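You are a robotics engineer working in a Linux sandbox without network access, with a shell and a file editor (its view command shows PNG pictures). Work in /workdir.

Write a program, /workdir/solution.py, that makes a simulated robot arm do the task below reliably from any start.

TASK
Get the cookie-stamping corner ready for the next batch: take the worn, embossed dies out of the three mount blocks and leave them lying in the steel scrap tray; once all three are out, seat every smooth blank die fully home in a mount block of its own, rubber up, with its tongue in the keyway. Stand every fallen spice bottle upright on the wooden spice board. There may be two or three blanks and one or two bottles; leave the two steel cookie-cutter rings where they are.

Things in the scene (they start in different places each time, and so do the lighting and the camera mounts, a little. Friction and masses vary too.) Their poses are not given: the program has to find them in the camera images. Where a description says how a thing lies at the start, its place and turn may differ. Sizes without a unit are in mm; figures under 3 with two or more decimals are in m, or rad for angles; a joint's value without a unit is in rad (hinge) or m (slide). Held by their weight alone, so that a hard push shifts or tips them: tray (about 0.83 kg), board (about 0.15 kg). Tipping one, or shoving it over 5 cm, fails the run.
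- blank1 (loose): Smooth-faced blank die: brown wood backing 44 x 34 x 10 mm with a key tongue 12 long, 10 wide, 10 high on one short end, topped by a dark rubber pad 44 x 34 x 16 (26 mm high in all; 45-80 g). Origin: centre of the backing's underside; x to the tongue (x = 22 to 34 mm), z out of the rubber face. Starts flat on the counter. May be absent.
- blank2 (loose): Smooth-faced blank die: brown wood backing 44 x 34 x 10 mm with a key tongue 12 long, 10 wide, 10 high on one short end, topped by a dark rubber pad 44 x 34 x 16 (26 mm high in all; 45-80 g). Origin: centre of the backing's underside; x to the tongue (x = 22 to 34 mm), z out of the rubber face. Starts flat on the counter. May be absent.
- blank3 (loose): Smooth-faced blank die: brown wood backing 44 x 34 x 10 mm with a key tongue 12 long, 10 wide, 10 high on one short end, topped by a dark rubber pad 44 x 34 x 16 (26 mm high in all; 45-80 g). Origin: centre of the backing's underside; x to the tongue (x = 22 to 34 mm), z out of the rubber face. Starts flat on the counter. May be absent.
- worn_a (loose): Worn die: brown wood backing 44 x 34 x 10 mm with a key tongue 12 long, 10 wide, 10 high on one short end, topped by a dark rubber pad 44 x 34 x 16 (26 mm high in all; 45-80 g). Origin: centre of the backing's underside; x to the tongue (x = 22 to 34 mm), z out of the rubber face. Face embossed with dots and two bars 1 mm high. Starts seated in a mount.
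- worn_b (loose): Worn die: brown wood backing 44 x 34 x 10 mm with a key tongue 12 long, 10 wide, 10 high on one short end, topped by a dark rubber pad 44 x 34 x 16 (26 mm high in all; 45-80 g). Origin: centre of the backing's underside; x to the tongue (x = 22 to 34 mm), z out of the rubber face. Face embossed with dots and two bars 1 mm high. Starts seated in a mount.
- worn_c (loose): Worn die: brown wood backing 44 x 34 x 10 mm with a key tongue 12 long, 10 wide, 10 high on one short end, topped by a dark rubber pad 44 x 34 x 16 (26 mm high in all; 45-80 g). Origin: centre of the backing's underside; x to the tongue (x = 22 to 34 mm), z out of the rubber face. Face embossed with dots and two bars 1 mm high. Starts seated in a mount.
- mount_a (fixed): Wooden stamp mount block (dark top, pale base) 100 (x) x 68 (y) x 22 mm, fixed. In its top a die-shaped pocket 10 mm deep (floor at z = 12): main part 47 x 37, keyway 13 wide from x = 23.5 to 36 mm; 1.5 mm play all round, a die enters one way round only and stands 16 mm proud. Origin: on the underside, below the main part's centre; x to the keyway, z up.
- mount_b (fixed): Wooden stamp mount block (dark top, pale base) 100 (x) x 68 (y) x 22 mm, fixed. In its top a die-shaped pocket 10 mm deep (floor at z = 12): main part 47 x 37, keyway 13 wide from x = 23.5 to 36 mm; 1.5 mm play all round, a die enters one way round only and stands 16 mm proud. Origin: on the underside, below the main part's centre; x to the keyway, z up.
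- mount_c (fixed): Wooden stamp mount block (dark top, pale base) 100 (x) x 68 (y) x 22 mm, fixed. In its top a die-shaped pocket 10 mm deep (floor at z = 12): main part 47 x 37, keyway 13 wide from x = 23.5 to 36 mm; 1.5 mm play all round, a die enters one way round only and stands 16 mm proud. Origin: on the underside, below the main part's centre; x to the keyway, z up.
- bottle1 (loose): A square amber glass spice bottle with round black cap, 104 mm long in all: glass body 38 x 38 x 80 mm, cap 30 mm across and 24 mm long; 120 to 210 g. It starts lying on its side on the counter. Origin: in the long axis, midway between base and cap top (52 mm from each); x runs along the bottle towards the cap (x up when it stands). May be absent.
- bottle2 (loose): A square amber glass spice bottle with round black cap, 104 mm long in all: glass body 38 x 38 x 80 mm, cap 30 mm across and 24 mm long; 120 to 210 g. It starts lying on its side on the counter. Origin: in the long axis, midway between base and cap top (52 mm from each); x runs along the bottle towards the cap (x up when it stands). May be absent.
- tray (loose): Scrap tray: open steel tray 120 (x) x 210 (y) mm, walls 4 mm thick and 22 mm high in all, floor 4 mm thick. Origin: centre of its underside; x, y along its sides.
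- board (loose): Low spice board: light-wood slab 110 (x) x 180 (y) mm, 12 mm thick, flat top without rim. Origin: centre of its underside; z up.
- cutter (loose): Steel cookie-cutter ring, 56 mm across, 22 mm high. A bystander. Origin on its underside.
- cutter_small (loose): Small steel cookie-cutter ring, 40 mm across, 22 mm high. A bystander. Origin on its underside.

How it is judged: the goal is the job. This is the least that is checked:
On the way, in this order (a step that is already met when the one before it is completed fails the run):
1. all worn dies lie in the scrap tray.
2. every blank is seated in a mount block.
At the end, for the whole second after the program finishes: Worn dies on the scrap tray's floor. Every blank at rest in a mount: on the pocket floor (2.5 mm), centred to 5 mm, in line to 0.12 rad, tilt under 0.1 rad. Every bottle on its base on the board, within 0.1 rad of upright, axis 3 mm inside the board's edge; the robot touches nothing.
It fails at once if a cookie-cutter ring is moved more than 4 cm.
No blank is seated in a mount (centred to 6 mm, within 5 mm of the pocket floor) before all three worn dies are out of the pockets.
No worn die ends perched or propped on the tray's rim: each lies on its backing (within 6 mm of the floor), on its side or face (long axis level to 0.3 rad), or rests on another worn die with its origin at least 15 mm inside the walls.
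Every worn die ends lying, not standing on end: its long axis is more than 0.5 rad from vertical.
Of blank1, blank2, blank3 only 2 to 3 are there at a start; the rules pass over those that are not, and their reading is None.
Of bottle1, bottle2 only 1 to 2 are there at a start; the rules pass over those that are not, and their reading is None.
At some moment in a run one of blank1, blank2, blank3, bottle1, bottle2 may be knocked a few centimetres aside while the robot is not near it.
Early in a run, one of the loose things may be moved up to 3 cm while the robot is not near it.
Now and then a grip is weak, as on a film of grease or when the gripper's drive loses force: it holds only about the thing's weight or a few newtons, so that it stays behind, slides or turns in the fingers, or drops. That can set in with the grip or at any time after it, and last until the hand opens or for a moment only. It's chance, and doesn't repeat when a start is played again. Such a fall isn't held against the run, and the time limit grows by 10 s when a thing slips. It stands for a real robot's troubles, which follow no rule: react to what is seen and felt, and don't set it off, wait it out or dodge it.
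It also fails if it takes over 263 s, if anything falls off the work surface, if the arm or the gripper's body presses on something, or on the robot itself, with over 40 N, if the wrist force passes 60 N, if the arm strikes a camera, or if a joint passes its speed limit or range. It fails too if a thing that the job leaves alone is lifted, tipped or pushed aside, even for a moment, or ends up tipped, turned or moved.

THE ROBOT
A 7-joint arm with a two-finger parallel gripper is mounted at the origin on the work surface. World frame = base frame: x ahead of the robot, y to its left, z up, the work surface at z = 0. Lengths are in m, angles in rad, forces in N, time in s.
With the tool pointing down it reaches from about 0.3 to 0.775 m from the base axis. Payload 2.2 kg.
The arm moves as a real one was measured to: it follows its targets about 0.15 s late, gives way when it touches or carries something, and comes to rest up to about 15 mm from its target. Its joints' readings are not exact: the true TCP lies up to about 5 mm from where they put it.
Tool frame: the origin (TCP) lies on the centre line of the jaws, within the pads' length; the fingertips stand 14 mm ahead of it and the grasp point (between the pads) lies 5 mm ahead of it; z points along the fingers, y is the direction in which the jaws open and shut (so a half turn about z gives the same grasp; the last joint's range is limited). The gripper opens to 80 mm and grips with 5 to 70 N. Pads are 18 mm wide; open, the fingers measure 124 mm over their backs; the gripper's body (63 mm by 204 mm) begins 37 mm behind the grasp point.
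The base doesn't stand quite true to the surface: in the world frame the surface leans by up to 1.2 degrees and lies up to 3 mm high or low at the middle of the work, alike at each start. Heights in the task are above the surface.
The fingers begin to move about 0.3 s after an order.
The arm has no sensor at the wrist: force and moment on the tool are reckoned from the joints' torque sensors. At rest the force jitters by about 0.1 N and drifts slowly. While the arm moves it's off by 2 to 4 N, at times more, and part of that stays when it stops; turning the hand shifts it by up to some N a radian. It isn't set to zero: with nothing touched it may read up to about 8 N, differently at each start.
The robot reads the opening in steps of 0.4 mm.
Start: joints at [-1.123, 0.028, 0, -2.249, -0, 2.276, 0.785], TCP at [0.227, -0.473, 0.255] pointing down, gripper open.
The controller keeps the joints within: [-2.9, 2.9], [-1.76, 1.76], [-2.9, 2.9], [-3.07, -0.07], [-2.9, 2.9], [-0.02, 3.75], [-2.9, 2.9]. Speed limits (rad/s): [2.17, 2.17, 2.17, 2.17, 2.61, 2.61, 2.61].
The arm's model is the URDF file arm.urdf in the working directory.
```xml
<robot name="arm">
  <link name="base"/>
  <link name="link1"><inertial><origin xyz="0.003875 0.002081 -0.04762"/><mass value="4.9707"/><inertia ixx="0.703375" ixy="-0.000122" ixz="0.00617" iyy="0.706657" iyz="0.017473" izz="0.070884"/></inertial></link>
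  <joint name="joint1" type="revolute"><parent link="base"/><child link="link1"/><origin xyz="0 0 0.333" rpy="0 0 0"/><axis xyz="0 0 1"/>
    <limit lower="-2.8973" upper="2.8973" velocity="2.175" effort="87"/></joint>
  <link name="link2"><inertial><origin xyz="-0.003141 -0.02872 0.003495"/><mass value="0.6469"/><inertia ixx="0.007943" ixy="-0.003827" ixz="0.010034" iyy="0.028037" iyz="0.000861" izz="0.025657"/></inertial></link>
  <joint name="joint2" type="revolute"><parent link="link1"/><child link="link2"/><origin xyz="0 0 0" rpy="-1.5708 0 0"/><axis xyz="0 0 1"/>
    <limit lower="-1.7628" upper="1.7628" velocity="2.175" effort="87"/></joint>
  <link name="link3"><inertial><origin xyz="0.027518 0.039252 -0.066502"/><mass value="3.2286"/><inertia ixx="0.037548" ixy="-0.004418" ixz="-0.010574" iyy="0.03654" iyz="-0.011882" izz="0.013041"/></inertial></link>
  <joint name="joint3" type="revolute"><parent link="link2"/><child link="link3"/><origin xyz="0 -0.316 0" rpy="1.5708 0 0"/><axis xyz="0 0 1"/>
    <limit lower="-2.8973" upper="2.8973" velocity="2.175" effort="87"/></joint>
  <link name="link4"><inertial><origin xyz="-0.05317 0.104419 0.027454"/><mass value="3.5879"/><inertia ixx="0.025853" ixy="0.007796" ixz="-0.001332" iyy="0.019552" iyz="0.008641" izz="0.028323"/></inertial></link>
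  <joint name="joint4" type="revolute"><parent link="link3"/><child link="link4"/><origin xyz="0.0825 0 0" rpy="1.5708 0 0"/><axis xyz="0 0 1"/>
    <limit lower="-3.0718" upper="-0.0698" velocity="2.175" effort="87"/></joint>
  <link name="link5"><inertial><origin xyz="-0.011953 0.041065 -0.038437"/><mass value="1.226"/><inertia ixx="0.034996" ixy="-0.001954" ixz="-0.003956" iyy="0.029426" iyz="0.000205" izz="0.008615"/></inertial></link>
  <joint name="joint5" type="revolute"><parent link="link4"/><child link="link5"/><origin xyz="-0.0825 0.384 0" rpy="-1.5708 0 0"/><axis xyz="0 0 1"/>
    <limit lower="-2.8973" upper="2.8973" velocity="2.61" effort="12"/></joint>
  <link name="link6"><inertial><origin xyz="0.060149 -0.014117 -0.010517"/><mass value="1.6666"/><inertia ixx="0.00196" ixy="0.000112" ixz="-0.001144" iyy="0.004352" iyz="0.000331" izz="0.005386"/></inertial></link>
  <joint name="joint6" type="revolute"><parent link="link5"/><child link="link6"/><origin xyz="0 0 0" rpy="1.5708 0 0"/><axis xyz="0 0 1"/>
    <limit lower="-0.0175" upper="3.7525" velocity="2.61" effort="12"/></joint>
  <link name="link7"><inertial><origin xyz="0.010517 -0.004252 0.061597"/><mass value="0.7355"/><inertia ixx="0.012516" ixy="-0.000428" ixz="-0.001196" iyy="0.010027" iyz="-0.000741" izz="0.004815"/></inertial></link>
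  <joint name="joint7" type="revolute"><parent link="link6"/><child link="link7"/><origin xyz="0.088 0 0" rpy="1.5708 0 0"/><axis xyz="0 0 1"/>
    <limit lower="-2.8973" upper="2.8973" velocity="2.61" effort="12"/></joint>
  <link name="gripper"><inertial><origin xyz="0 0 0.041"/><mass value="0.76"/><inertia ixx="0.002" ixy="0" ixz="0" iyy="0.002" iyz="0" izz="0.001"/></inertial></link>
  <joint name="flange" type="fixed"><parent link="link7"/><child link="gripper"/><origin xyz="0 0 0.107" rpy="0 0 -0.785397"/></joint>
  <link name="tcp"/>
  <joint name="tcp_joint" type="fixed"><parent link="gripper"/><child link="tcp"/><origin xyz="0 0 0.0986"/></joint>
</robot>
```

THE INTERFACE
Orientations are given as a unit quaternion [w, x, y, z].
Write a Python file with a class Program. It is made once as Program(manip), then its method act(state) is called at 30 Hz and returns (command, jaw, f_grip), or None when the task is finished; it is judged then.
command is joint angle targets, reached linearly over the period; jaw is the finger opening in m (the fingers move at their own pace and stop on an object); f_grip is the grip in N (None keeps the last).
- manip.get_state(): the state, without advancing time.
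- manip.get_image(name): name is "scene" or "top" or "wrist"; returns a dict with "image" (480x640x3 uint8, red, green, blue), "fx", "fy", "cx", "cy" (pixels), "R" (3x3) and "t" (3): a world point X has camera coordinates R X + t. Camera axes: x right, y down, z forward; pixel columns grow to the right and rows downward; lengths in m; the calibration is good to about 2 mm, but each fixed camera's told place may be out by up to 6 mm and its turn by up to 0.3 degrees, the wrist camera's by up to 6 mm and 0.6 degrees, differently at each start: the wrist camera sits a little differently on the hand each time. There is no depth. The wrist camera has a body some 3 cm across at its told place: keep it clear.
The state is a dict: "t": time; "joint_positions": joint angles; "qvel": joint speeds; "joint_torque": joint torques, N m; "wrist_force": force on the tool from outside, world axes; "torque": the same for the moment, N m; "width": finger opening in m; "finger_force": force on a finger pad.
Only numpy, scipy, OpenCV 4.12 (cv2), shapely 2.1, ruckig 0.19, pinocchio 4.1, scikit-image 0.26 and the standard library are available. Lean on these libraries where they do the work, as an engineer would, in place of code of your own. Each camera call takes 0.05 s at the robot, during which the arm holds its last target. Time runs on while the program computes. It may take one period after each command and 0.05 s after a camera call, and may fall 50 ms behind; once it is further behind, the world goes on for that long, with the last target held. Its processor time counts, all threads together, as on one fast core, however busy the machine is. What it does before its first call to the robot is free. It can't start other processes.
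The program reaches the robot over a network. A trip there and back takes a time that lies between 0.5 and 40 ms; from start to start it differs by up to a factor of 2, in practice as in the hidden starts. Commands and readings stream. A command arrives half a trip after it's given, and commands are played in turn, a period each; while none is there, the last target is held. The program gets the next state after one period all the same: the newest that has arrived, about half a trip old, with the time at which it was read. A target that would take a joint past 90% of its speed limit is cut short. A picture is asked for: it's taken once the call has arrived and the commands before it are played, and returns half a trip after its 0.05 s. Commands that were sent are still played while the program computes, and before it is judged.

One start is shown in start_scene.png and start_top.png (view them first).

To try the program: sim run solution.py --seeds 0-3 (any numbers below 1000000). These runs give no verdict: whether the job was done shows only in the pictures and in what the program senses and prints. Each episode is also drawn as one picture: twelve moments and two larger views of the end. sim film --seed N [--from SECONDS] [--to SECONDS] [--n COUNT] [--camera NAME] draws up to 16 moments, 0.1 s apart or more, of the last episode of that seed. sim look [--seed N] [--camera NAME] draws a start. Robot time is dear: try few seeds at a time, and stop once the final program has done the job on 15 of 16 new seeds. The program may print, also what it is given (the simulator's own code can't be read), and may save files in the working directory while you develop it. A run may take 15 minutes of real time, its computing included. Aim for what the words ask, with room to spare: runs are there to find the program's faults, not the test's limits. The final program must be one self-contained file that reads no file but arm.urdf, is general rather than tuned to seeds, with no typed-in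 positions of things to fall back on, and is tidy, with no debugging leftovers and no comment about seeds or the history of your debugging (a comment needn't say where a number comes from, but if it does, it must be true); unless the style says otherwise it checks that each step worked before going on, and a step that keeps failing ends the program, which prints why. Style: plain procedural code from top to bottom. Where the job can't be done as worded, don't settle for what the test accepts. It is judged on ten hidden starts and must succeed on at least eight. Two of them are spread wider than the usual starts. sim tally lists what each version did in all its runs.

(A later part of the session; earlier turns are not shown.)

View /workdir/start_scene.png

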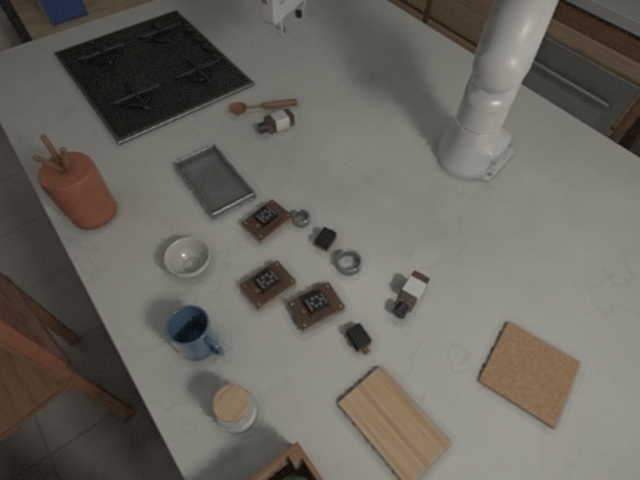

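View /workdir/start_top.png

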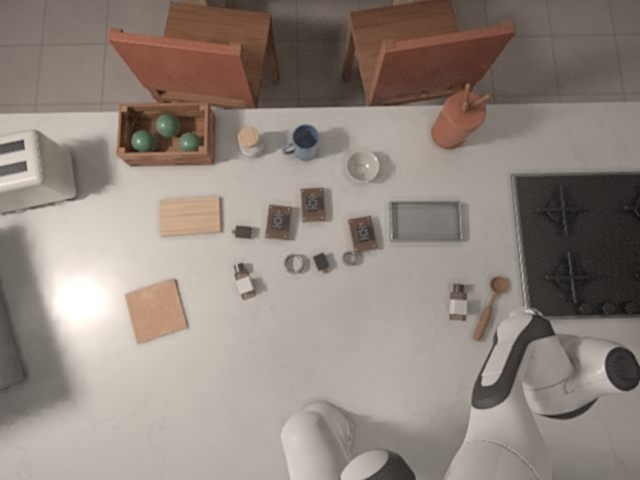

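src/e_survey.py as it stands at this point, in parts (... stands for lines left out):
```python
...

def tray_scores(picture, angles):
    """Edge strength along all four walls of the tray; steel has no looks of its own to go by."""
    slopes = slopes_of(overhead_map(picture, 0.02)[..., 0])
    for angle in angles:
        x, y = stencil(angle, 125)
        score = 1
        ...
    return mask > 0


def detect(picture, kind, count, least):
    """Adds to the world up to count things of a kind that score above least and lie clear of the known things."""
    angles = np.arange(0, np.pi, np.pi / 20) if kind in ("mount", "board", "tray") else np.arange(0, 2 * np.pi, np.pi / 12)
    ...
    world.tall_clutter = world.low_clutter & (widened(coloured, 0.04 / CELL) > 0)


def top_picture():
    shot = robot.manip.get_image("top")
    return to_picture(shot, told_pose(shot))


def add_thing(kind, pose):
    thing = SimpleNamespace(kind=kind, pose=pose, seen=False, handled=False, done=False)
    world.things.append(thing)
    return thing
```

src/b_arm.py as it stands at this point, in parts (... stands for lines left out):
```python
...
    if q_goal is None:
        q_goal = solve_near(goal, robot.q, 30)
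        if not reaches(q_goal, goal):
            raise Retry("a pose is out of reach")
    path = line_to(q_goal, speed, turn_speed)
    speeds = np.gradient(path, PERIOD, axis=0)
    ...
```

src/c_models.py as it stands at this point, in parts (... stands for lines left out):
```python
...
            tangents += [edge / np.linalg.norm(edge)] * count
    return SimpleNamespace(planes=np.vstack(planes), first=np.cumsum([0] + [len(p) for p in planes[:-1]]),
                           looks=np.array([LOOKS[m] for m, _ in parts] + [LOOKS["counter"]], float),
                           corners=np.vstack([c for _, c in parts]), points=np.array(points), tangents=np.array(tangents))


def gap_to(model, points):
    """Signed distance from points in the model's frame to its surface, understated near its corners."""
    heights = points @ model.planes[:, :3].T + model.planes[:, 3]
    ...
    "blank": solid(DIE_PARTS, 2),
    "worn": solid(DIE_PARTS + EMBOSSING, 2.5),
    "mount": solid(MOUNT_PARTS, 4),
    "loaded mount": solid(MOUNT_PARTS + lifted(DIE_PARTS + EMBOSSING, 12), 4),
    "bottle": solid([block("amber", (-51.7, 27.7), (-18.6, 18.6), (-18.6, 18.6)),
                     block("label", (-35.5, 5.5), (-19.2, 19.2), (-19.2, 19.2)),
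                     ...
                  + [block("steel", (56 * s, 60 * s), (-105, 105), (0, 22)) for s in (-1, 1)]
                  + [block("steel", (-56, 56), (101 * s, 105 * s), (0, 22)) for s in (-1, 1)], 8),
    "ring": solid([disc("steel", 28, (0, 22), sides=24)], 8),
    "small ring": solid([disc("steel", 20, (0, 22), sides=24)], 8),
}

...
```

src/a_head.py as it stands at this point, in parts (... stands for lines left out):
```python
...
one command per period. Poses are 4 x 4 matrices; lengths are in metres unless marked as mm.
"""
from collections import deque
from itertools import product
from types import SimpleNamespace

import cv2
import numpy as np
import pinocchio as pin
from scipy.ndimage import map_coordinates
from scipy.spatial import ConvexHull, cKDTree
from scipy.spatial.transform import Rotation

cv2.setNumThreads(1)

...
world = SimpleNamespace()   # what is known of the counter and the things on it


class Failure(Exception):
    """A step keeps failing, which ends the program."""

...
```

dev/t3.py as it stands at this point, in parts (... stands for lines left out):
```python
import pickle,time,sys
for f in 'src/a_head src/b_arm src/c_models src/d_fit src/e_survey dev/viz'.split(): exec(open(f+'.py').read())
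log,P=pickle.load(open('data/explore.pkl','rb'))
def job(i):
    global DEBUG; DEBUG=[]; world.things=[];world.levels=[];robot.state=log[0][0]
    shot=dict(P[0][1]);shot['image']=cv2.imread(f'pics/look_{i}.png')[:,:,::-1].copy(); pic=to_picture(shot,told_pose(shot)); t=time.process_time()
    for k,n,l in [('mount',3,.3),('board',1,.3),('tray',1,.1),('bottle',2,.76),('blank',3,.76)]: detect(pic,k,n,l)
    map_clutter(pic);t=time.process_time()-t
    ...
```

```bash
cd /workdir; python - <<'EOF'
s=open('src/e_survey.py').read()
s=s.replace("    slopes = slopes_of(overhead_map(picture, 0.02)[..., 0])\n","    slopes = slopes_of(overhead_map(picture, 0.015)[..., 0]) * ~covered(picture, world.things, 0.009)\n")
i=s.index("def detect(");j=s.index("def top_picture")
s=s[:i]+'''def sightings(picture, kind):
    """Yields (score, pose) for matches of a kind that lie clear of the known things, the best first."""
    count, span = {"tray": (36, np.pi), "mount": (18, np.pi), "board": (18, np.pi)}.get(kind, (24, 2 * np.pi))
    angles = np.arange(count) * span / count
    scores = np.array(list(tray_scores(picture, angles) if kind == "tray" else outline_scores(picture, kind, angles)))
    best = scores.max(axis=0) * IN_REACH * ~picture.hidden
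    while True:
        free = best * ~covered(picture, world.things, 0.012)
        cell = np.unravel_index(free.argmax(), free.shape)
        angle = angles[scores[:, cell[0], cell[1]].argmax()]
        pose = counter_at(*MAP_CELLS[cell]) @ shift(z=0.019 if kind == "bottle" else 0) @ turn(Z, angle)
        if (yield free[cell], pose) != "hold":
            best[np.linalg.norm(MAP_CELLS - MAP_CELLS[cell], axis=2) < 0.04] = 0


def map_clutter(picture):
    """Marks the coloured things that are no part of the job, and all other edges, which may be mere shadows."""
    looks = overhead_map(picture, 0)
    unknown = ~covered(picture, world.things, 0.018) & ~picture.hidden
    coloured = unknown & (np.abs(looks[..., 1] - np.median(looks[..., 1])) > 0.16)
    world.clutter = cv2.morphologyEx(np.uint8(coloured), cv2.MORPH_OPEN, np.ones((3, 3), np.uint8)) > 0
    world.edges = world.clutter | unknown & (np.hypot(*slopes_of(looks[..., 0])) > 0.045)


'''+s[j:]
s=s.replace('''        if (yield free[cell], pose) != "hold":
            best[np''','''        yield free[cell], pose
        best[np''')
s=s.replace('''    return to_picture(shot, told_pose(shot))
''','''    picture = to_picture(shot, told_pose(shot))
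    picture.hidden = hidden_by_arm(picture)
    return picture
''').replace("seen=False, handled=False, done=False)","measured=False)")
open('src/e_survey.py','w').write(s)
EOF
cat > src/f_plan.py <<'EOF'
# ---------------------------------------------------------------- planning grasps and paths

FINE = CELL / 2
MARGINS = np.array([0, 1.5, 3, 6, 10.5, 16.5]) * MM
MARGIN_COSTS = np.array([100, 20, 6, 2, 0.7, 0.3])
TALL = 0.12            # coloured clutter may be crockery this high
COLLIDES = 60          # the cost above which a plan is not used
CARRY_HEIGHT = 0.085   # of the TCP above the counter
GRASP_POINT = 5 * MM   # ahead of the TCP
STEEPEST = np.cos(np.radians(62))

BODY_POINTS = np.array(list(product((-31.5, 0, 31.5), np.linspace(-102, 102, 13), (-30,)))
                       + list(product((-31.5, 31.5), np.linspace(-102, 102, 5), (-90,)))
                       + list(product((50, 84), (5, 40), (-96, -62))) + list(product((-45, 45), (-45, 45), (-150,)))) * MM


def finger_points(opening):
    outline = [(0, 14), (7, 14), (14, 14), (14, -1), (19, -16)]
    return np.array([(x * MM, side * (opening / 2 + y * MM), z * MM)
                     for x, (y, z), side in product((-9, 0, 9), outline, (-1, 1))])


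def obstacle_maps(ignored):
    """Maps of the world's height: of all but the ignored thing widened by each margin, and of the doubtful clutter."""
    def finer(image):
        return cv2.resize(np.float32(image), None, fx=2, fy=2, interpolation=cv2.INTER_NEAREST)

    origin = counter_at(*MAP_CORNER)
    ground = finer(origin[2, 3] - (MAP_CELLS - MAP_CORNER) @ origin[:2, 2])
    heights = ground + finer(world.clutter) * 0.015
    parts = [apply(t.pose, corners) for t in world.things if t is not ignored for corners in MODELS[t.kind].parts]
    for corners in sorted(parts, key=lambda corners: corners[:, 2].max()):
        cells = np.int32(((corners[:, :2] - MAP_CORNER) / FINE + 0.5) * 16)[:, ::-1].copy()
        cv2.fillConvexPoly(heights, cv2.convexHull(cells), corners[:, 2].max(), shift=4)
    crockery = world.edges & (widened(np.uint8(world.clutter), 0.04 / CELL) > 0)
    return SimpleNamespace(solid=np.array([widened(heights, margin / FINE) for margin in MARGINS]),
                           edges=ground + finer(widened(np.uint8(world.edges), 1)) * 0.024,
                           tall=ground + finer(widened(np.uint8(crockery), 0.015 / CELL)) * TALL)


def depth_below(heights, poses, points):
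    """How far below a height map each of the points is, with their frame at each of the poses."""
    places = points @ poses[:, :3, :3].transpose(0, 2, 1) + poses[:, None, :3, 3]
    cells = np.clip(((places[..., :2] - MAP_CORNER) / FINE + 1).astype(int), 0, np.array(heights.shape[-2:]) - 1)
    return heights[..., cells[..., 0], cells[..., 1]] - places[..., 2]


def crowding(maps, poses, points):
    """The cost of having the points close to obstacles, for each of the poses."""
    return (MARGIN_COSTS @ (depth_below(maps.solid, poses, points) > 0).any(axis=2)
            + 0.5 * (depth_below(maps.edges, poses, points) > 0).any(axis=1))


def hand_crowding(maps, tools, opening):
    return (crowding(maps, tools, finger_points(opening)) + crowding(maps, tools, BODY_POINTS)
            + 1.5 * np.sqrt((depth_below(maps.tall, tools, BODY_POINTS) > 0).sum(axis=1)))


def up_axis(pose):
    """The axis of a pose, with its sign, that points most nearly up."""
    k = np.abs(pose[2, :3]).argmax()
    return np.eye(3)[k] * np.sign(pose[2, k])


def grasp_point(kind, up, jaws, pitch):
    """Where the grasp point goes in the thing's frame, and the thing's width between the jaws, in mm."""
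    if kind == "bottle":
        return (up * (22 if up[0] > 0 else 40) if up[0] else 4 * up + (18 if pitch else -8) * X), 38
    tip = 9 * np.cos(pitch) + 8.5 * abs(np.sin(pitch))
    if up[2] > 0:
        return (13 + tip) * Z, np.abs(jaws) @ (44, 34, 26)
    return 13 * Z + 4 * up + 6 * abs(jaws[0]) * X, np.abs(jaws) @ (56, 34, 26)


def grasps(thing, pitches):
    """Ways to grasp a thing from above, with the jaws level and the hand pitched about them."""
    up = up_axis(thing.pose)
    for jaws, pitch in product(np.vstack([np.eye(3), -np.eye(3)]), np.radians(pitches)):
        if jaws @ up or (thing.kind == "bottle" and jaws[0]):
            continue
        point, width = grasp_point(thing.kind, up, jaws, pitch)
        frame = shift(*point * MM)
        frame[:3, :3] = np.c_[np.cross(jaws, -up), jaws, -up]
        for play, cost in ((14, 0), (7, 1.5)):
            yield SimpleNamespace(tool=thing.pose @ frame @ turn(Y, pitch) @ shift(z=-GRASP_POINT), width=width * MM,
                                  opening=(width + play) * MM, cost=cost + abs(pitch) + 2.5 * abs(jaws[0]))


def joint_cost(q, q_before):
    return 0.3 * np.abs(q - q_before).max() + 5 * np.maximum(0, 0.3 - np.minimum(q - Q_LOW, Q_HIGH - q)).sum() + abs(q[2])


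def solve_with_headroom(goal):
    q = solve(goal)
    above = raised(goal, 0.07)
    return q if q is not None and reaches(solve_near(above, q, 15), above) else None


def placings(maps, hold, opening, targets):
    """(cost, target, tool pose) for the targets at which the hand can let go of a thing held at hold."""
    tools = np.array([target.pose for target in targets]) @ inverse(hold)
    usable = np.flatnonzero((tools[:, 2, 2] < -STEEPEST) & (np.abs(tools[:, 2, 1]) < 0.3))
    costs = hand_crowding(maps, tools[usable], opening)
    return [(cost + targets[k].cost, targets[k], tools[k]) for cost, k in zip(costs, usable) if cost < COLLIDES]


def cheapest(options):
    """The best of (cost, target, tool pose, joints before, ...) that the arm can reach, or None."""
    best, lowest = None, COLLIDES
    for option in sorted(options, key=lambda option: option[0])[:300]:
        if option[0] + 0.3 > lowest:
            break
        q = solve_with_headroom(option[2])
        if q is not None and option[0] + joint_cost(q, option[3]) < lowest:
            best, lowest = option, option[0] + joint_cost(q, option[3])
    return best


def plan_transfer(maps, thing, targets, pitches):
    """The best grasp and target for a thing, or None."""
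    options = []
    for grasp in grasps(thing, pitches) if targets else ():
        cost = grasp.cost + hand_crowding(maps, grasp.tool[None], grasp.opening)[0]
        places = placings(maps, inverse(grasp.tool) @ thing.pose, grasp.opening, targets) if cost < COLLIDES else []
        q = solve_with_headroom(grasp.tool) if places else None
        if q is not None:
            cost += joint_cost(q, robot.q)
            options += [(cost + more, target, tool_pose, q, grasp) for more, target, tool_pose in places]
    best = cheapest(options)
    return best and SimpleNamespace(cost=best[0], target=best[1], grasp=best[4])


def plan_placing(maps, hold, opening, targets):
    """The best target for the thing in the hand, or None."""
    best = cheapest([(*option, robot.q) for option in placings(maps, hold, opening, targets)]) if targets else None
    return best and best[1]


def carried_points():
    held = robot.held
    points = finger_points(robot.state["width"])
    return np.vstack([points, apply(held.hold, MODELS[held.thing.kind].points[::5])]) if held else points


def travel(goal, stop=None):
    """Goes up, across and down to the goal, high enough to clear what lies between."""
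    q_goal = solve(goal)
    if q_goal is None:
        raise Retry("a pose is out of reach")
    maps = obstacle_maps(robot.held and robot.held.thing)
    ends = [(forward(robot.q), robot.q), (goal, q_goal)]
    rises = np.array([max(0, counter_at(*pose[:2, 3])[2, 3] + CARRY_HEIGHT - pose[2, 3]) for pose, _ in ends])
    s = np.linspace(0, 1, 40)
    way = np.array([forward(robot.q + k * (q_goal - robot.q)) for k in s])
    way[:, :3, 3] = np.linspace(ends[0][0][:3, 3] + rises[0] * Z, goal[:3, 3] + rises[1] * Z, len(s))
    needed = way[:, 2, 3] + np.max([depth_below(maps.solid[-1], way, np.vstack([carried_points(), BODY_POINTS])).max(axis=1) + 0.015,
                                    depth_below(maps.tall, way, BODY_POINTS).max(axis=1)], axis=0)
    level = needed[needed > way[:, 2, 3]].max(initial=0)
    rises = [max(rise, level - pose[2, 3]) for rise, (pose, _) in zip(rises, ends)]
    for k, (rise, (pose, q)) in enumerate(zip(rises, ends)):
        if rise > 5 * MM or k:
            above = raised(pose, rise if rise > 5 * MM else 0)
            yield from move(above, solve_near(above, q, 20), stop=stop)
    if rises[1] > 5 * MM:
        yield from move(goal, q_goal, speed=0.3, stop=stop)


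EOF
cat > src/g_look.py <<'EOF'
# ---------------------------------------------------------------- measuring with the wrist camera

# How far a first guess may be out, in shift along and turn about the world's axes.
ON_THE_LEVEL = np.array([0.01, 0.01, 0.005, 0.003, 0.003, 0.1])
ANYHOW = np.array([0.01, 0.01, 0.015, 0.15, 0.15, 0.15])
FULL_TURN = np.arange(0, 2 * np.pi, np.pi / 12)
GOOD_FIT = {"blank": 0.68, "worn": 0.6, "bottle": 0.65, "mount": 0.5, "board": 0.5, "tray": 0.45, "ring": 0.7, "small ring": 0.7}


def calibrate_camera():
    """Finds where the wrist camera sits on the hand, from the picture it has of the finger pads."""
    robot.jaw = 0.056
    yield from wait(0.9)
    for _ in range(3):
        shot = robot.manip.get_image("wrist")
        robot.told_camera = inverse(tool()) @ told_pose(shot)
        fingers = solid(finger_parts(robot.state["width"]), 0.5)
        clear_of_studs = np.abs(fingers.points[:, 1]) > robot.state["width"] / 2 + 3 * MM
        fingers.points, fingers.tangents = fingers.points[clear_of_studs], fingers.tangents[clear_of_studs]
        picture = to_picture(shot, robot.told_camera)
        guesses = search(picture, fingers, [shift(z=z * MM) for z in range(-7, 8, 2)], grid(8 * MM, 0.5 * MM), 5)
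        offset, score = best_fit(picture, fingers, guesses, np.array([0.005] * 3 + [1e-5] * 3))
        if score > 0.65:
            robot.camera = inverse(offset) @ robot.told_camera
            return
        yield from move(shift(0.04, 0.04) @ forward(robot.q))
        yield from wait(0.6)
    raise Failure("the wrist camera can't make out the fingers")


def look_at(point, height, facing):
    """Takes a wrist picture of a point from above, with the hand facing that way or as nearly so as it can."""
    for angle in (0, 0.4, -0.4, 0.9, -0.9, 1.6, -1.6, np.pi):
        goal = shift(*point) @ turn(Z, facing + angle) @ POINTING_DOWN @ shift(-0.035, -0.012, -height)
        if solve(goal) is not None:
            break
    yield from travel(goal, stop=dropped)
    return (yield from still_picture())


def still_picture():
    for count in range(20):
        yield from tick(robot.q)
        if count > DELAY and np.abs(robot.state["qvel"]).max() < 0.015:
            break
    picture = wrist_picture()
    if robot.held:
        measure_hold(picture)
    return picture


def levelled(pose):
    """The pose with its most upright axis turned square to the counter."""
    axis = np.cross(pose[:3, :3] @ up_axis(pose), counter_at(*pose[:2, 3])[:3, 2])
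    return spun(pose, [1], axis)[0]


def apart_from_others(thing, shifts):
    """The shifts that wouldn't put a loose thing where another like it is known to be."""
    others = [t.pose[:2, 3] for t in things_of("blank", "worn", "bottle") if t is not thing]
    if thing.kind not in ("blank", "worn", "bottle") or not others:
        return shifts
    return shifts[cKDTree(others).query(thing.pose[:2, 3] + shifts[:, :2])[0] > 0.026]


def locate(picture, thing, spread=0.045, model=None):
    """Looks for a thing that lies level within spread of where it was. Updates its pose and tells if it was found."""
    model, guess = model or MODELS[thing.kind], levelled(thing.pose)
    pose, score = fit(picture, model, guess, ON_THE_LEVEL) if thing.measured else (guess, 0)
    if score < GOOD_FIT[thing.kind] + 0.15:
        angles = FULL_TURN if thing.kind in ("blank", "worn", "bottle") else np.linspace(-0.2, 0.2, 7)
        guesses = search(picture, model, spun(guess, angles), apart_from_others(thing, grid(spread, 0.003)))
        pose, score = max((pose, score), best_fit(picture, model, guesses, ON_THE_LEVEL), key=lambda result: result[1])
    note(picture, thing.kind, model, pose, score)
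    if score < GOOD_FIT[thing.kind]:
        return False
    if not thing.measured and thing.kind in ("mount", "blank", "bottle", "board"):
        world.levels.append(pose[:3, 3] - (0.019 * Z if thing.kind == "bottle" else 0))
    thing.pose, thing.measured = pose, True
    return True


def locate_neighbours(picture, thing):
    """Brings up to date the loose things, rings included, that the fingers could meet beside a thing."""
    for other in things_of("blank", "bottle"):
        if other is not thing and distance(other.pose, thing.pose) < 0.11 and in_view(picture, other.pose):
            locate(picture, other, 0.03)
    around = grid(0.09, 0.003)
    around = around[np.linalg.norm(around, axis=1) > 0.03]
    for kind in ("ring", "small ring"):
        guesses = search(picture, MODELS[kind], [counter_at(*thing.pose[:2, 3])], around)
        pose, score = best_fit(picture, MODELS[kind], guesses, ON_THE_LEVEL * (1, 1, 0.4, 1, 1, 0.01))
        note(picture, kind, MODELS[kind], pose, score)
        if score > GOOD_FIT[kind]:
            world.things = [t for t in world.things if t.kind != kind]
            add_thing(kind, pose)


def in_view(picture, pose):
    pixel = project(picture, apply(inverse(picture.pose), pose[:3, 3]))
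    return 30 < pixel[0] < 610 and 30 < pixel[1] < 380


def resting_poses(thing):
    """A thing's orientations on each face it can lie on, with its lowest point at the origin."""
    if thing.kind == "bottle":
        faces = [np.eye(4), turn(Y, -np.pi / 2)]
    else:
        faces = [turn(X, k * np.pi / 2) for k in range(4)] + [turn(Y, -np.pi / 2)]
    return [raised(face, -apply(face, MODELS[thing.kind].corners)[:, 2].min()) for face in faces]


def locate_fallen(picture, thing, spread):
    """Looks for a thing lying any way up, level or not. Updates its pose and tells if it was found."""
    model, shifts = MODELS[thing.kind], apart_from_others(thing, grid(spread, max(0.002, spread / 26)))
    results = []
    for face, height in product(resting_poses(thing), (0, 0.02)):
        guess = counter_at(*thing.pose[:2, 3]) @ shift(z=height) @ face
        results.append(best_fit(picture, model, search(picture, model, spun(guess, FULL_TURN), shifts, 2), ANYHOW))
    pose, score = max(results, key=lambda result: result[1])
    note(picture, 'fallen ' + thing.kind, model, pose, score)
    if score < GOOD_FIT[thing.kind] - 0.05:
        return False
    level, level_score = fit(picture, model, levelled(pose), ON_THE_LEVEL)
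    thing.pose = level if level_score > score - 0.05 else pose
    return True


def measure_mount(picture, mount, worn):
    """Measures a mount with its worn die, whose pale tongue shows which end the keyway is at."""
    if not locate(picture, mount, 0.03, MODELS["loaded mount"]):
        return False
    ends = np.array([[(side * x, y, 22) for x, y in product((28, 30, 32), (-2, 0, 2))] for side in (1, -1)]) * MM
    pixels = project(picture, apply(inverse(picture.pose) @ mount.pose, ends)).astype(np.float32)
    red = cv2.remap(picture.colours, pixels, None, cv2.INTER_LINEAR) @ (1, 0, -0.6)
    print('tongue', red.mean(axis=1))
    if red[1].mean() > red[0].mean():
        mount.pose = mount.pose @ turn(Z, np.pi)
    mount.pose = fit(picture, MODELS["loaded mount"], mount.pose, ON_THE_LEVEL)[0]
    worn.pose, worn.measured = mount.pose @ SEAT, True
    return True


def measure_hold(picture):
    """Measures how the held thing sits in the hand, where it may have slid or turned between the pads."""
    held = robot.held
    model, hand = MODELS[held.thing.kind], picture.hand
    pose, score = fit(picture, model, hand @ held.hold, np.array([0.003, 0.0015, 0.003, 0.002, 0.005, 0.01]), frame=hand)
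    note(picture, 'hold', model, pose, score)
    if score < 0.7:
        pivot = hand @ shift(z=GRASP_POINT)
        turned = [pivot @ turn(Y, angle) @ inverse(pivot) @ hand @ held.hold for angle in np.arange(-1.5, 1.51, 0.125)]
        guesses = search(picture, model, turned, grid(0.024, 0.001, hand[:3, 0], hand[:3, 2]), 4) + [pose]
        slipped, better = best_fit(picture, model, guesses, np.array([0.005, 0.0015, 0.005, 0.002, 0.1, 0.01]), hand)
        note(picture, 'slipped', model, slipped, better)
        if better > max(score + 0.1, 0.55):
            pose, score = slipped, better
    held.sure = score > 0.45
    if held.sure:
        held.hold = inverse(hand) @ pose
    picture.blockers.append((model, hand @ held.hold))


EOF
cat > src/h_task.py <<'EOF'
# ---------------------------------------------------------------- where things should go

def target(pose, support=None, cost=0.0):
    return SimpleNamespace(pose=pose, support=support, cost=cost)


def uncrowded(maps, thing, targets, room):
    """The targets at which the thing fits, with their costs raised where it would have less than the room around it."""
    poses = np.array([raised(t.pose, 0.007) for t in targets])
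    model = MODELS[thing.kind]
    points = model.points[::9]
    swollen = points + room * np.sign(points - model.corners.mean(axis=0)) * (1 - np.abs(up_axis(poses[0])))
    for t, cost in zip(targets, crowding(maps, poses, points) + 0.05 * crowding(maps, poses, swollen)):
        t.cost += cost
    return [t for t in targets if t.cost < COLLIDES]


def lying_as_now(thing):
    """The thing's orientation on the face it lies on now."""
    up = up_axis(thing.pose)
    return max(resting_poses(thing), key=lambda face: face[2, :3] @ up)


def tray_targets(maps, thing):
    tray, face = world.tray, lying_as_now(thing)
    if abs(face[2, 0]) > 0.5:
        return []
    centred = shift(*-(face[:2, :3] @ (0.006, 0, 0.013))) @ face
    return uncrowded(maps, thing, [target(tray.pose @ shift(x, y, 0.004) @ turn(Z, angle) @ centred, tray, 3 * (abs(y) < 0.05))
                                   for x, y, angle in product((-0.012, 0, 0.012), np.arange(-3, 4) * 0.019, (0, np.pi))], 0)


def mount_targets(thing):
    if up_axis(thing.pose)[2] < 1:
        return []
    others = [t for t in things_of("blank") if t is not thing]
    return [target(mount.pose @ SEAT, mount, distance(mount.pose, thing.pose)) for mount in things_of("mount")
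            if all(distance(mount.pose @ SEAT, t.pose) > 0.03 for t in others)]


def board_targets(maps, thing):
    """Places on the board; the first of two bottles goes to a far corner, out of the hand's way."""
    board, first = world.board, any(t is not thing and not in_place(t) for t in things_of("bottle"))
    targets = []
    for x, y, angle in product((-0.02, 0, 0.02), (-0.05, 0, 0.05), FULL_TURN):
        pose = board.pose @ shift(x, y, 0.064) @ turn(Z, angle) @ turn(Y, -np.pi / 2)
        cost = 2 * (y == 0) + 20 * (board.pose[0, 3] + 0.02 - pose[0, 3]) if first else 10 * np.hypot(x, y)
        targets.append(target(pose, board, cost))
    return uncrowded(maps, thing, targets, 0.015)


def final_targets(maps, thing):
    if thing.kind == "blank":
        return mount_targets(thing)
    return tray_targets(maps, thing) if thing.kind == "worn" else board_targets(maps, thing)


def counter_targets(maps, thing, face):
    """Open places on the counter, within easy reach, for the thing to lie on the given face."""
    spots = [counter_at(r * np.cos(a), r * np.sin(a)) for r, a in product(np.arange(0.36, 0.57, 0.04), np.arange(-0.8, 0.81, 0.1))]
    around = np.array([(r * np.cos(a), r * np.sin(a), 0.008) for r, a in product(np.arange(0, 0.11, 0.01), FULL_TURN)])
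    costs = [5 * distance(spot, thing.pose) + 30 * np.mean(depth > 0) for spot, depth in
             zip(spots, depth_below(np.maximum(maps.solid[-1], maps.edges), np.array(spots), around))]
    return uncrowded(maps, thing, [target(spots[k] @ turn(Z, angle) @ face, None, costs[k])
                                   for k, angle in product(np.argsort(costs)[:5], FULL_TURN[::2])], 0.02)


def in_place(thing):
    if thing.kind == "worn":
        pose = inverse(world.tray.pose) @ thing.pose
        corners = apply(pose, MODELS["worn"].corners)
        return abs(pose[2, 0]) < 0.2 and corners[:, 2].min() < 0.012 and np.all(np.abs(corners[:, :2]) < (0.062, 0.107))
    if thing.kind == "bottle":
        pose = inverse(world.board.pose) @ thing.pose
        return pose[2, 0] > np.cos(0.1) and np.all(np.abs(pose[:3, 3] - 0.064 * Z) < (0.042, 0.077, 0.012))
    return any(distance(seat, thing.pose) < 0.004 and angle_between(seat, thing.pose) < 0.08
               for seat in (mount.pose @ SEAT for mount in things_of("mount")))


def plan_next_move(thing):
    """A transfer straight to the thing's place if there is a safe one, else one that lays it out better on the counter."""
    maps, up = obstacle_maps(thing), up_axis(thing.pose)
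    if thing.kind == "bottle":
        pitches = (0,) if up[0] else (-45, -38, -30, 30, 38, 45)
    else:
        pitches = (-20, 0, 20) if up[2] > 0 else (0,)
    direct = plan_transfer(maps, thing, final_targets(maps, thing), pitches)
    if direct and direct.cost < 20:
        return direct
    if thing.kind != "bottle" and up[2] < 1 and (thing.kind == "blank" or up[0]):
        faces = resting_poses(thing)
        turned = sum((counter_targets(maps, thing, face) for face in ([faces[1], faces[3]] if up[2] else faces[:1])), [])
        direct = plan_transfer(maps, thing, turned, (-45, 45))
        if direct and direct.cost < 30:
            return direct
    aside = plan_transfer(maps, thing, counter_targets(maps, thing, lying_as_now(thing)), (0,))
    if aside:
        aside.cost += 10
    return min(filter(None, (direct, aside)), key=lambda plan: plan.cost, default=None)


# ---------------------------------------------------------------- picking and placing

def dropped():
    """Raises Retry when the fingers have closed on the place of the held thing."""
    held = robot.held
    if held and robot.state["width"] < held.width - 4 * MM:
        held.thing.pose = tool() @ held.hold
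        robot.held = None
        raise Retry("it slipped out of the fingers")


def force_guard(limit):
    """A stop condition that is met when the force on the tool has changed by the limit."""
    at_start = robot.state["wrist_force"]
    return lambda: dropped() or np.linalg.norm(robot.state["wrist_force"] - at_start) > limit


def set_jaws(opening):
    """Works the fingers and waits until they have stopped."""
    robot.jaw = min(opening, 0.08)
    yield from wait(0.4, touching=True)
    widths = deque(maxlen=4)
    while len(widths) < 4 or np.ptp(widths) > 0.5 * MM:
        yield from tick(robot.q, touching=True)
        widths.append(robot.state["width"])


def pick(thing, grasp):
    robot.jaw, robot.grip = grasp.opening, 55 if thing.kind == "bottle" else 35
    top = apply(thing.pose, MODELS[thing.kind].corners)[:, 2].max()
    yield from travel(raised(grasp.tool, top - grasp.tool[2, 3] + 0.026))
    yield from settle(1.5 * MM, 0.8)
    if not (yield from move(grasp.tool, speed=0.07, stop=force_guard(12))):
        raise Retry("the fingers met something on the way down")
    yield from settle(1 * MM, 0.6)
    hold = inverse(tool()) @ thing.pose
    yield from set_jaws(0)
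    if abs(robot.state["width"] - grasp.width) > 4 * MM:
        raise Retry(f"the fingers closed to {robot.state['width'] / MM:.0f} mm")
    hold[1, 3] = (inverse(grasp.tool) @ thing.pose)[1, 3]
    robot.held = SimpleNamespace(thing=thing, hold=hold, width=robot.state["width"], opening=grasp.opening, sure=True)
    if not (yield from move(raised(grasp.tool, 0.02), speed=0.08, touching=True, stop=force_guard(25))):
        raise Retry("it is stuck")


def tool_for(place):
    return place.pose @ inverse(robot.held.hold)


def height_above(place):
    return (tool() @ robot.held.hold)[2, 3] - place.pose[2, 3]


def press_down(place, beyond):
    """Lowers the held thing onto its place with the arm soft, aiming a little beyond it."""
    yield from move(raised(tool_for(place), -beyond), speed=0.035, touching=True, stop=force_guard(14))
    yield from wait(0.25, touching=True)


def release():
    held, robot.held = robot.held, None
    held.thing.pose = tool() @ held.hold
    yield from set_jaws(held.opening)
    top = apply(held.thing.pose, MODELS[held.thing.kind].corners)[:, 2].max()
    yield from move(raised(forward(robot.q), top - tool()[2, 3] + 0.025), speed=0.2)


def seat_in_mount(place):
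    """Lines the blank up just above the pocket, seeing both in one picture, and presses it home."""
    mount = place.support
    yield from travel(raised(tool_for(place), 0.024), stop=dropped)
    for _ in range(3):
        yield from settle(1 * MM, 0.6)
        picture = yield from still_picture()
        pose, score = fit(picture, MODELS["mount"], mount.pose, np.array([0.003, 0.003, 0.003, 0.003, 0.003, 0.02]))
        note(picture, 'seat', MODELS["mount"], pose, score)
        if score > GOOD_FIT["mount"]:
            mount.pose = pose
        place = plan_placing(obstacle_maps(robot.held.thing), robot.held.hold, robot.held.width + 6 * MM,
                             [target(mount.pose @ SEAT, mount)])
        if place is None or not robot.held.sure:
            break
        yield from move(raised(tool_for(place), 0.015), speed=0.05, stop=dropped)
        yield from settle(0.5 * MM, 1.5)
        print('aligned', (pose_error(raised(tool_for(place), 0.015), tool()) * 1e3).round(1))
        yield from press_down(place, 0.004)
        print('pressed', round(height_above(place) * 1e3, 1), robot.state['wrist_force'].round(1))
        if height_above(place) > 2 * MM:
            for angle in np.arange(0, 3 * np.pi, np.pi / 2):
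                nudge = shift(0.003 * np.cos(angle), 0.003 * np.sin(angle), -0.002)
                yield from move(nudge @ tool_for(place), speed=0.03, touching=True, stop=dropped)
                if height_above(place) < 2 * MM:
                    break
            yield from press_down(place, 0.004)
            print('nudged', round(height_above(place) * 1e3, 1))
        if height_above(place) < 3 * MM:
            return True
        yield from move(raised(tool_for(place), 0.024), speed=0.08, stop=dropped)
    return False


def set_down(place):
    """Puts the held thing down on a flat place, checking on the way that it still sits in the hand as it did."""
    yield from travel(raised(tool_for(place), 0.025), stop=dropped)
    yield from still_picture()
    if not robot.held.sure or angle_between(tool_for(place), forward(robot.q)) > 0.1:
        return False
    yield from move(raised(tool_for(place), 0.01), speed=0.1, stop=force_guard(12))
    yield from settle(1.5 * MM, 0.6)
    for beyond in (0.004, 0.009):
        yield from press_down(place, beyond)
        print('set', round(height_above(place) * 1e3, 1), robot.state['wrist_force'].round(1))
        if height_above(place) > 2 * MM - beyond:
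            break
    return True


def put_aside():
    """Lowers the held thing, however it hangs, onto an open part of the counter."""
    held = robot.held
    thing = held.thing
    hanging = turn(Z, heading(tool())) @ POINTING_DOWN @ held.hold
    hanging[:3, 3] = 0, 0, 0
    hanging[2, 3] = -apply(hanging, MODELS[thing.kind].corners)[:, 2].min()
    thing.pose = tool() @ held.hold
    maps = obstacle_maps(thing)
    place = plan_placing(maps, held.hold, held.opening, counter_targets(maps, thing, hanging))
    if place is None:
        raise Failure(f"there is nowhere to put the {thing.kind} down")
    yield from travel(raised(tool_for(place), 0.03), stop=dropped)
    yield from press_down(place, 0.005)


def transfer(thing, plan):
    yield from pick(thing, plan.grasp)
    place = plan.target
    if place.support is world.tray:
        picture = yield from look_at(world.tray.pose[:3, 3], 0.14, heading(tool_for(place)))
        if not locate(picture, world.tray) and not world.tray.measured:
            yield from put_aside()
            yield from release()
            raise Retry("the tray is not in sight")
        thing.pose = picture.hand @ robot.held.hold
        maps = obstacle_maps(thing)
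        place = plan_placing(maps, robot.held.hold, robot.held.opening, tray_targets(maps, thing))
    placed = False
    for _ in range(2):
        if place is None or placed:
            break
        if place.support in things_of("mount"):
            placed = yield from seat_in_mount(place)
            break
        placed = yield from set_down(place)
        if not placed:
            maps = obstacle_maps(thing)
            again = board_targets(maps, thing) if place.support is world.board else [place]
            place = plan_placing(maps, robot.held.hold, robot.held.opening, again) if robot.held.sure else None
    if not placed:
        print(f"the {thing.kind} doesn't sit well in the hand, putting it aside")
        yield from put_aside()
    yield from release()


def back_off():
    """Gets the hand empty and clear after a step went wrong."""
    if robot.held:
        yield from release()
    robot.q = robot.state["joint_positions"].copy()
    if robot.jaw == 0:
        yield from set_jaws(robot.state["width"] + 8 * MM)
    yield from move(raised(tool(), 0.03), speed=0.15)


# ---------------------------------------------------------------- the job

def view_of(thing, facing):
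    height = {"bottle": 0.135, "board": 0.19}.get(thing.kind, 0.125)
    point = thing.pose[:3, 3].copy()
    if not in_place(thing):
        point[2] = counter_at(*point[:2])[2, 3] + 0.005
    return (yield from look_at(point, height, facing))


def find_fallen(thing):
    """Looks for a thing around where it was last seen, and then wherever the top camera sees something like it."""
    spots = [thing.pose[:2, 3]]
    for attempt in range(4):
        if attempt == 1:
            yield from travel(robot.park)
            yield from wait(0.4)
            found = sightings(top_picture(), "bottle" if thing.kind == "bottle" else "blank")
            world.things.remove(thing)
            spots += [next(found)[1][:2, 3] for _ in range(3)]
            world.things.append(thing)
        thing.pose = counter_at(*spots[attempt])
        picture = yield from look_at(thing.pose[:3, 3], 0.22, np.arctan2(*spots[attempt][::-1]))
        if locate_fallen(picture, thing, 0.11):
            picture = yield from view_of(thing, heading(picture.hand))
            if locate_fallen(picture, thing, 0.02):
                return picture
    raise Failure(f"the {thing.kind} can't be found")


def observe(thing, mount):
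    """Measures a thing and what lies around it. mount is given for a worn die that hasn't been touched."""
    plan = None if in_place(thing) or mount else plan_next_move(thing)
    facing = heading(plan.grasp.tool) if plan else heading(mount.pose) if mount else heading(tool())
    if mount and np.cos(facing - np.arctan2(mount.pose[1, 3], mount.pose[0, 3])) < 0:
        facing += np.pi
    robot.jaw = 0.08
    picture = yield from view_of(thing, facing)
    if mount:
        if not measure_mount(picture, mount, thing):
            raise Failure("a mount is not where the top camera saw it")
        return
    for support in things_of("mount", "tray"):
        if distance(support.pose, thing.pose) < (0.07 if support.kind == "tray" else 0.02) and thing.kind == "blank":
            support.pose = fit(picture, MODELS[support.kind], support.pose, ON_THE_LEVEL * 0.3)[0]
    expected = thing.pose
    if not locate(picture, thing):
        picture = yield from find_fallen(thing)
    elif distance(expected, thing.pose) > 0.03:
        picture = yield from view_of(thing, facing)
        locate(picture, thing)
    if not in_place(thing):
        locate_neighbours(picture, thing)


def deliver(thing, mount=None):
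    """Moves a thing until the wrist camera sees it in its place."""
    lost = False
    for _ in range(8):
        try:
            if lost:
                robot.jaw = 0.08
                locate_neighbours((yield from find_fallen(thing)), thing)
            else:
                yield from observe(thing, mount)
            lost, mount = False, None
            if in_place(thing):
                return
            plan = plan_next_move(thing)
            if plan is None:
                raise Failure(f"there is no safe way to grasp the {thing.kind}")
            print('t', round(robot.state['t'], 1), thing.kind, 'cost', round(plan.cost, 1), 'open', plan.grasp.opening, 'tilt', round(np.degrees(np.arccos(-plan.grasp.tool[2, 2]))), getattr(plan.target.support, 'kind', None))
            yield from transfer(thing, plan)
        except Retry as trouble:
            print(f"{robot.state['t']:.0f} s: trouble with a {thing.kind}: {trouble}")
            yield from back_off()
            lost = True
    raise Failure(f"the {thing.kind} won't go into its place")


def survey():
    """Finds all the things. Blanks and bottles of which the top camera isn't sure are checked from close by."""
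    picture = top_picture()
    for kind, count in (("mount", 3), ("board", 1)):
        found = sightings(picture, kind)
        for _ in range(count):
            score, pose = next(found)
            if score < 0.5:
                raise Failure(f"a {kind} is not in sight")
            add_thing(kind, pose)
    doubtful = []
    for kind, fewest, most, sure, likely in (("bottle", 1, 2, 0.76, 0.66), ("blank", 2, 3, 0.83, 0.69)):
        found = sightings(picture, kind)
        score, pose = next(found)
        while score > sure and len(things_of(kind)) < most:
            add_thing(kind, pose)
            score, pose = next(found)
        doubtful.append((kind, fewest, most, likely, chain([(score, pose)], islice(found, 4))))
    world.board, world.tray = things_of("board")[0], add_thing("tray", next(sightings(picture, "tray"))[1])
    map_clutter(picture)
    for kind, fewest, most, likely, found in doubtful:
        for score, pose in found:
            if len(things_of(kind)) >= (most if score > likely else fewest):
                break
            if all(distance(pose, t.pose) > 0.04 for t in world.things):
                thing = add_thing(kind, pose)
                if not locate((yield from view_of(thing, np.arctan2(pose[1, 3], pose[0, 3]))), thing):
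                    world.things.remove(thing)
    map_clutter(picture)
    print('found', [t.kind for t in world.things])


def job():
    yield from calibrate_camera()
    robot.jaw = 0.08
    yield from survey()
    mounts = sorted(things_of("mount"), key=lambda mount: distance(mount.pose, tool()))
    for worn, mount in [(add_thing("worn", mount.pose @ SEAT), mount) for mount in mounts]:
        yield from deliver(worn, mount)
    for blank in things_of("blank"):
        yield from deliver(blank)
    board = world.board
    if not locate((yield from view_of(board, np.arctan2(board.pose[1, 3], board.pose[0, 3]) / 2)), board):
        raise Failure("the board is not where the top camera saw it")
    for bottle in things_of("bottle"):
        yield from deliver(bottle)
    yield from wait(0.3)


def run(manip, state):
    q = state["joint_positions"].copy()
    vars(robot).update(manip=manip, state=state, q=q, park=forward(q), jaw=0.08, grip=35, held=None, friction=np.zeros(7),
                       load=np.zeros(7), sent=deque([(q, np.zeros(7))] * (DELAY + 1), DELAY + 1))
    vars(world).update(things=[], levels=[])
    try:
        yield from job()
        print(f"done after {robot.state['t']:.0f} s")
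    except (Failure, Retry) as reason:
        print(f"giving up after {robot.state['t']:.0f} s: {reason}")


class Program:
    def __init__(self, manip):
        self.manip, self.steps = manip, None

    def act(self, state):
        try:
            if self.steps is None:
                self.steps = run(self.manip, state)
                return next(self.steps)
            return self.steps.send(state)
        except StopIteration:
            return None
EOF
python - <<'EOF'
s=open('/workdir/src/c_models.py').read()
s=s.replace("corners=np.vstack([c for _, c in parts]), points","parts=[c for _, c in parts], corners=np.vstack([c for _, c in parts]),\n                           points")
i=s.index("def gap_to");j=s.index("def cast");s=s[:i]+s[j:]
open('/workdir/src/c_models.py','w').write(s)
s=open('/workdir/src/a_head.py').read()
s=s.replace("import product","import chain, islice, product").replace("from scipy.ndimage import map_coordinates\n","").replace("from scipy.spatial.transform import Rotation\n","")
s=s.replace('''class Failure''','''class Thing(SimpleNamespace):
    __eq__ = object.__eq__


class Failure''')
open('/workdir/src/a_head.py','w').write(s)
s=open('/workdir/src/e_survey.py').read()
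s=s.replace("thing = SimpleNamespace(kind","thing = Thing(kind");open('/workdir/src/e_survey.py','w').write(s)
EOF
sed -i '1i from scipy.spatial.transform import Rotation' dev/viz.py
cat > dev/hooks.py <<'EOF'

import pickle, time, os, traceback
LOG=dict(notes=[],ticks=[],pics=[])
def note(picture,label,model,pose,score):
    name=[k for k,m in MODELS.items() if m is model][0]
    if pose is None: print('   ',label,'none'); return
    LOG['notes'].append((picture.index,label,name,pose,score,[(k,p) for m,p in picture.blockers for k,v in MODELS.items() if v is m]))
    rel=inverse(picture.hand)@pose if label in('hold','slipped') else pose
    extra=(pose_error(rel,robot.held.hold)*1e3).round(1) if label in('hold','slipped') else (rel[:3,3]*1e3).round(1)
    if 'ring' not in label or score>.5: print(f"    #{picture.index} {label} {score:.2f} {extra}")
_tp=to_picture
def to_picture(shot,pose):
    p=_tp(shot,pose); p.index=len(LOG['pics']); LOG['pics'].append((shot,pose,robot.state,getattr(robot,'camera',None))); return p
_P=Program
class Program(_P):
    def act(self,state):
        try: r=_P.act(self,state)
        except Exception: print(traceback.format_exc()); r=None
        if r is not None:
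            LOG['ticks'].append((state,robot.q,r))
            if 'inject' in globals(): r=inject(state,r)
        if r is None or state['t']>258:
            LOG['world']=[(t.kind,t.pose) for t in world.things]
            fn=f'data/run_{int(time.time()*1000)%10**9}.pkl'; pickle.dump(LOG,open(fn,'wb')); print('saved',fn,'cam',(robot.camera-robot.told_camera)[:3,3].round(4)); return None
        return r
EOF
cat > dev/build.sh <<'EOF'
cd /workdir; cat src/[a-h]_*.py > dev/core.py; cat dev/core.py dev/hooks.py > dev/dbg.py
EOF
cat > dev/sheet.py <<'EOF'
import sys,pickle
exec(open('dev/core.py').read());exec(open('dev/viz.py').read())
def picture_of(L,i,extra=()):
    shot,pose,st,cam=L['pics'][i]; pic=to_picture(shot,pose)
    if cam is not None:
        pic.hand=pose@inverse(cam); pic.blockers=[(solid(finger_parts(st['width']),50),pic.hand)]+[(MODELS[k],p) for k,p in extra]
    return pic
if __name__=='__main__':
    L=pickle.load(open(sys.argv[1],'rb')); idx=[int(a) for a in sys.argv[2:]] or list(range(2,len(L['pics'])))
    k=1 if len(idx)>4 else 1.5; out=[]
    for i in idx:
        im=big(L['pics'][i][0],k); y=16
        for n in L['notes']:
            if n[0]==i:
                if 'ring' not in n[1] or n[4]>.5: draw(im,picture_of(L,i,n[5]),MODELS[n[2]],n[3],(0,255,0) if n[4]>.6 else (0,0,255),k)
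                cv2.putText(im,f'#{i} {n[1]} {n[4]:.2f}',(4,y),0,.5,(255,0,0),1);y+=16
        out.append(im)
    c=3 if k==1 else 2
    while len(out)%c: out.append(out[0]*0)
    for n,j in enumerate(range(0,len(out),12)):
        o=out[j:j+12];cv2.imwrite(f'm{n+1}.png',np.vstack([np.hstack(o[i:i+c]) for i in range(0,len(o),c)]))
EOF
sh dev/build.sh
cat > dev/t4.py <<'EOF'
import pickle,time,sys
exec(open('dev/core.py').read());exec(open('dev/viz.py').read())
log,P=pickle.load(open('data/explore.pkl','rb'))
def job(i):
    shot=dict(P[0][1]);shot['image']=cv2.imread(f'pics/look_{i}.png')[:,:,::-1].copy()
    q=log[0][0]['joint_positions']
    vars(robot).update(manip=SimpleNamespace(get_image=lambda n:shot),state=log[0][0],q=q,held=None);vars(world).update(things=[],levels=[])
    global view_of,locate,print
    def view_of(t,f): return None;yield
    locate=lambda p,t:False; print=lambda *a:None
    list(survey()); out=f'{i} '
    for m in things_of('mount'):
        if np.cos(heading(m.pose))<0: m.pose=m.pose@turn(Z,np.pi)
        add_thing('worn',m.pose@SEAT)
    for th in things_of('worn')+things_of('blank')+things_of('bottle'):
        t=time.process_time();p=plan_next_move(th);t=time.process_time()-t
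        if p is None: out+=f'| {th.kind[:2]} NONE ';continue
        tl=p.target.pose@inverse(th.pose)@p.grasp.tool
        out+=f"| {th.kind[:2]} {p.cost:.1f} w{p.grasp.width*1e3:.0f}+{(p.grasp.opening-p.grasp.width)*1e3:.0f} p{np.degrees(np.arcsin(p.grasp.tool[2,0])):.0f} {getattr(p.target.support,'kind','ASIDE')[:2]} {t:.1f}s"
        th.pose=p.target.pose
    return out
from multiprocessing import Pool
for r in Pool(4).map(job,range(11,43)): sys.stdout.write(r+'\n')
EOF
export OMP_NUM_THREADS=1; python dev/t4.py
```

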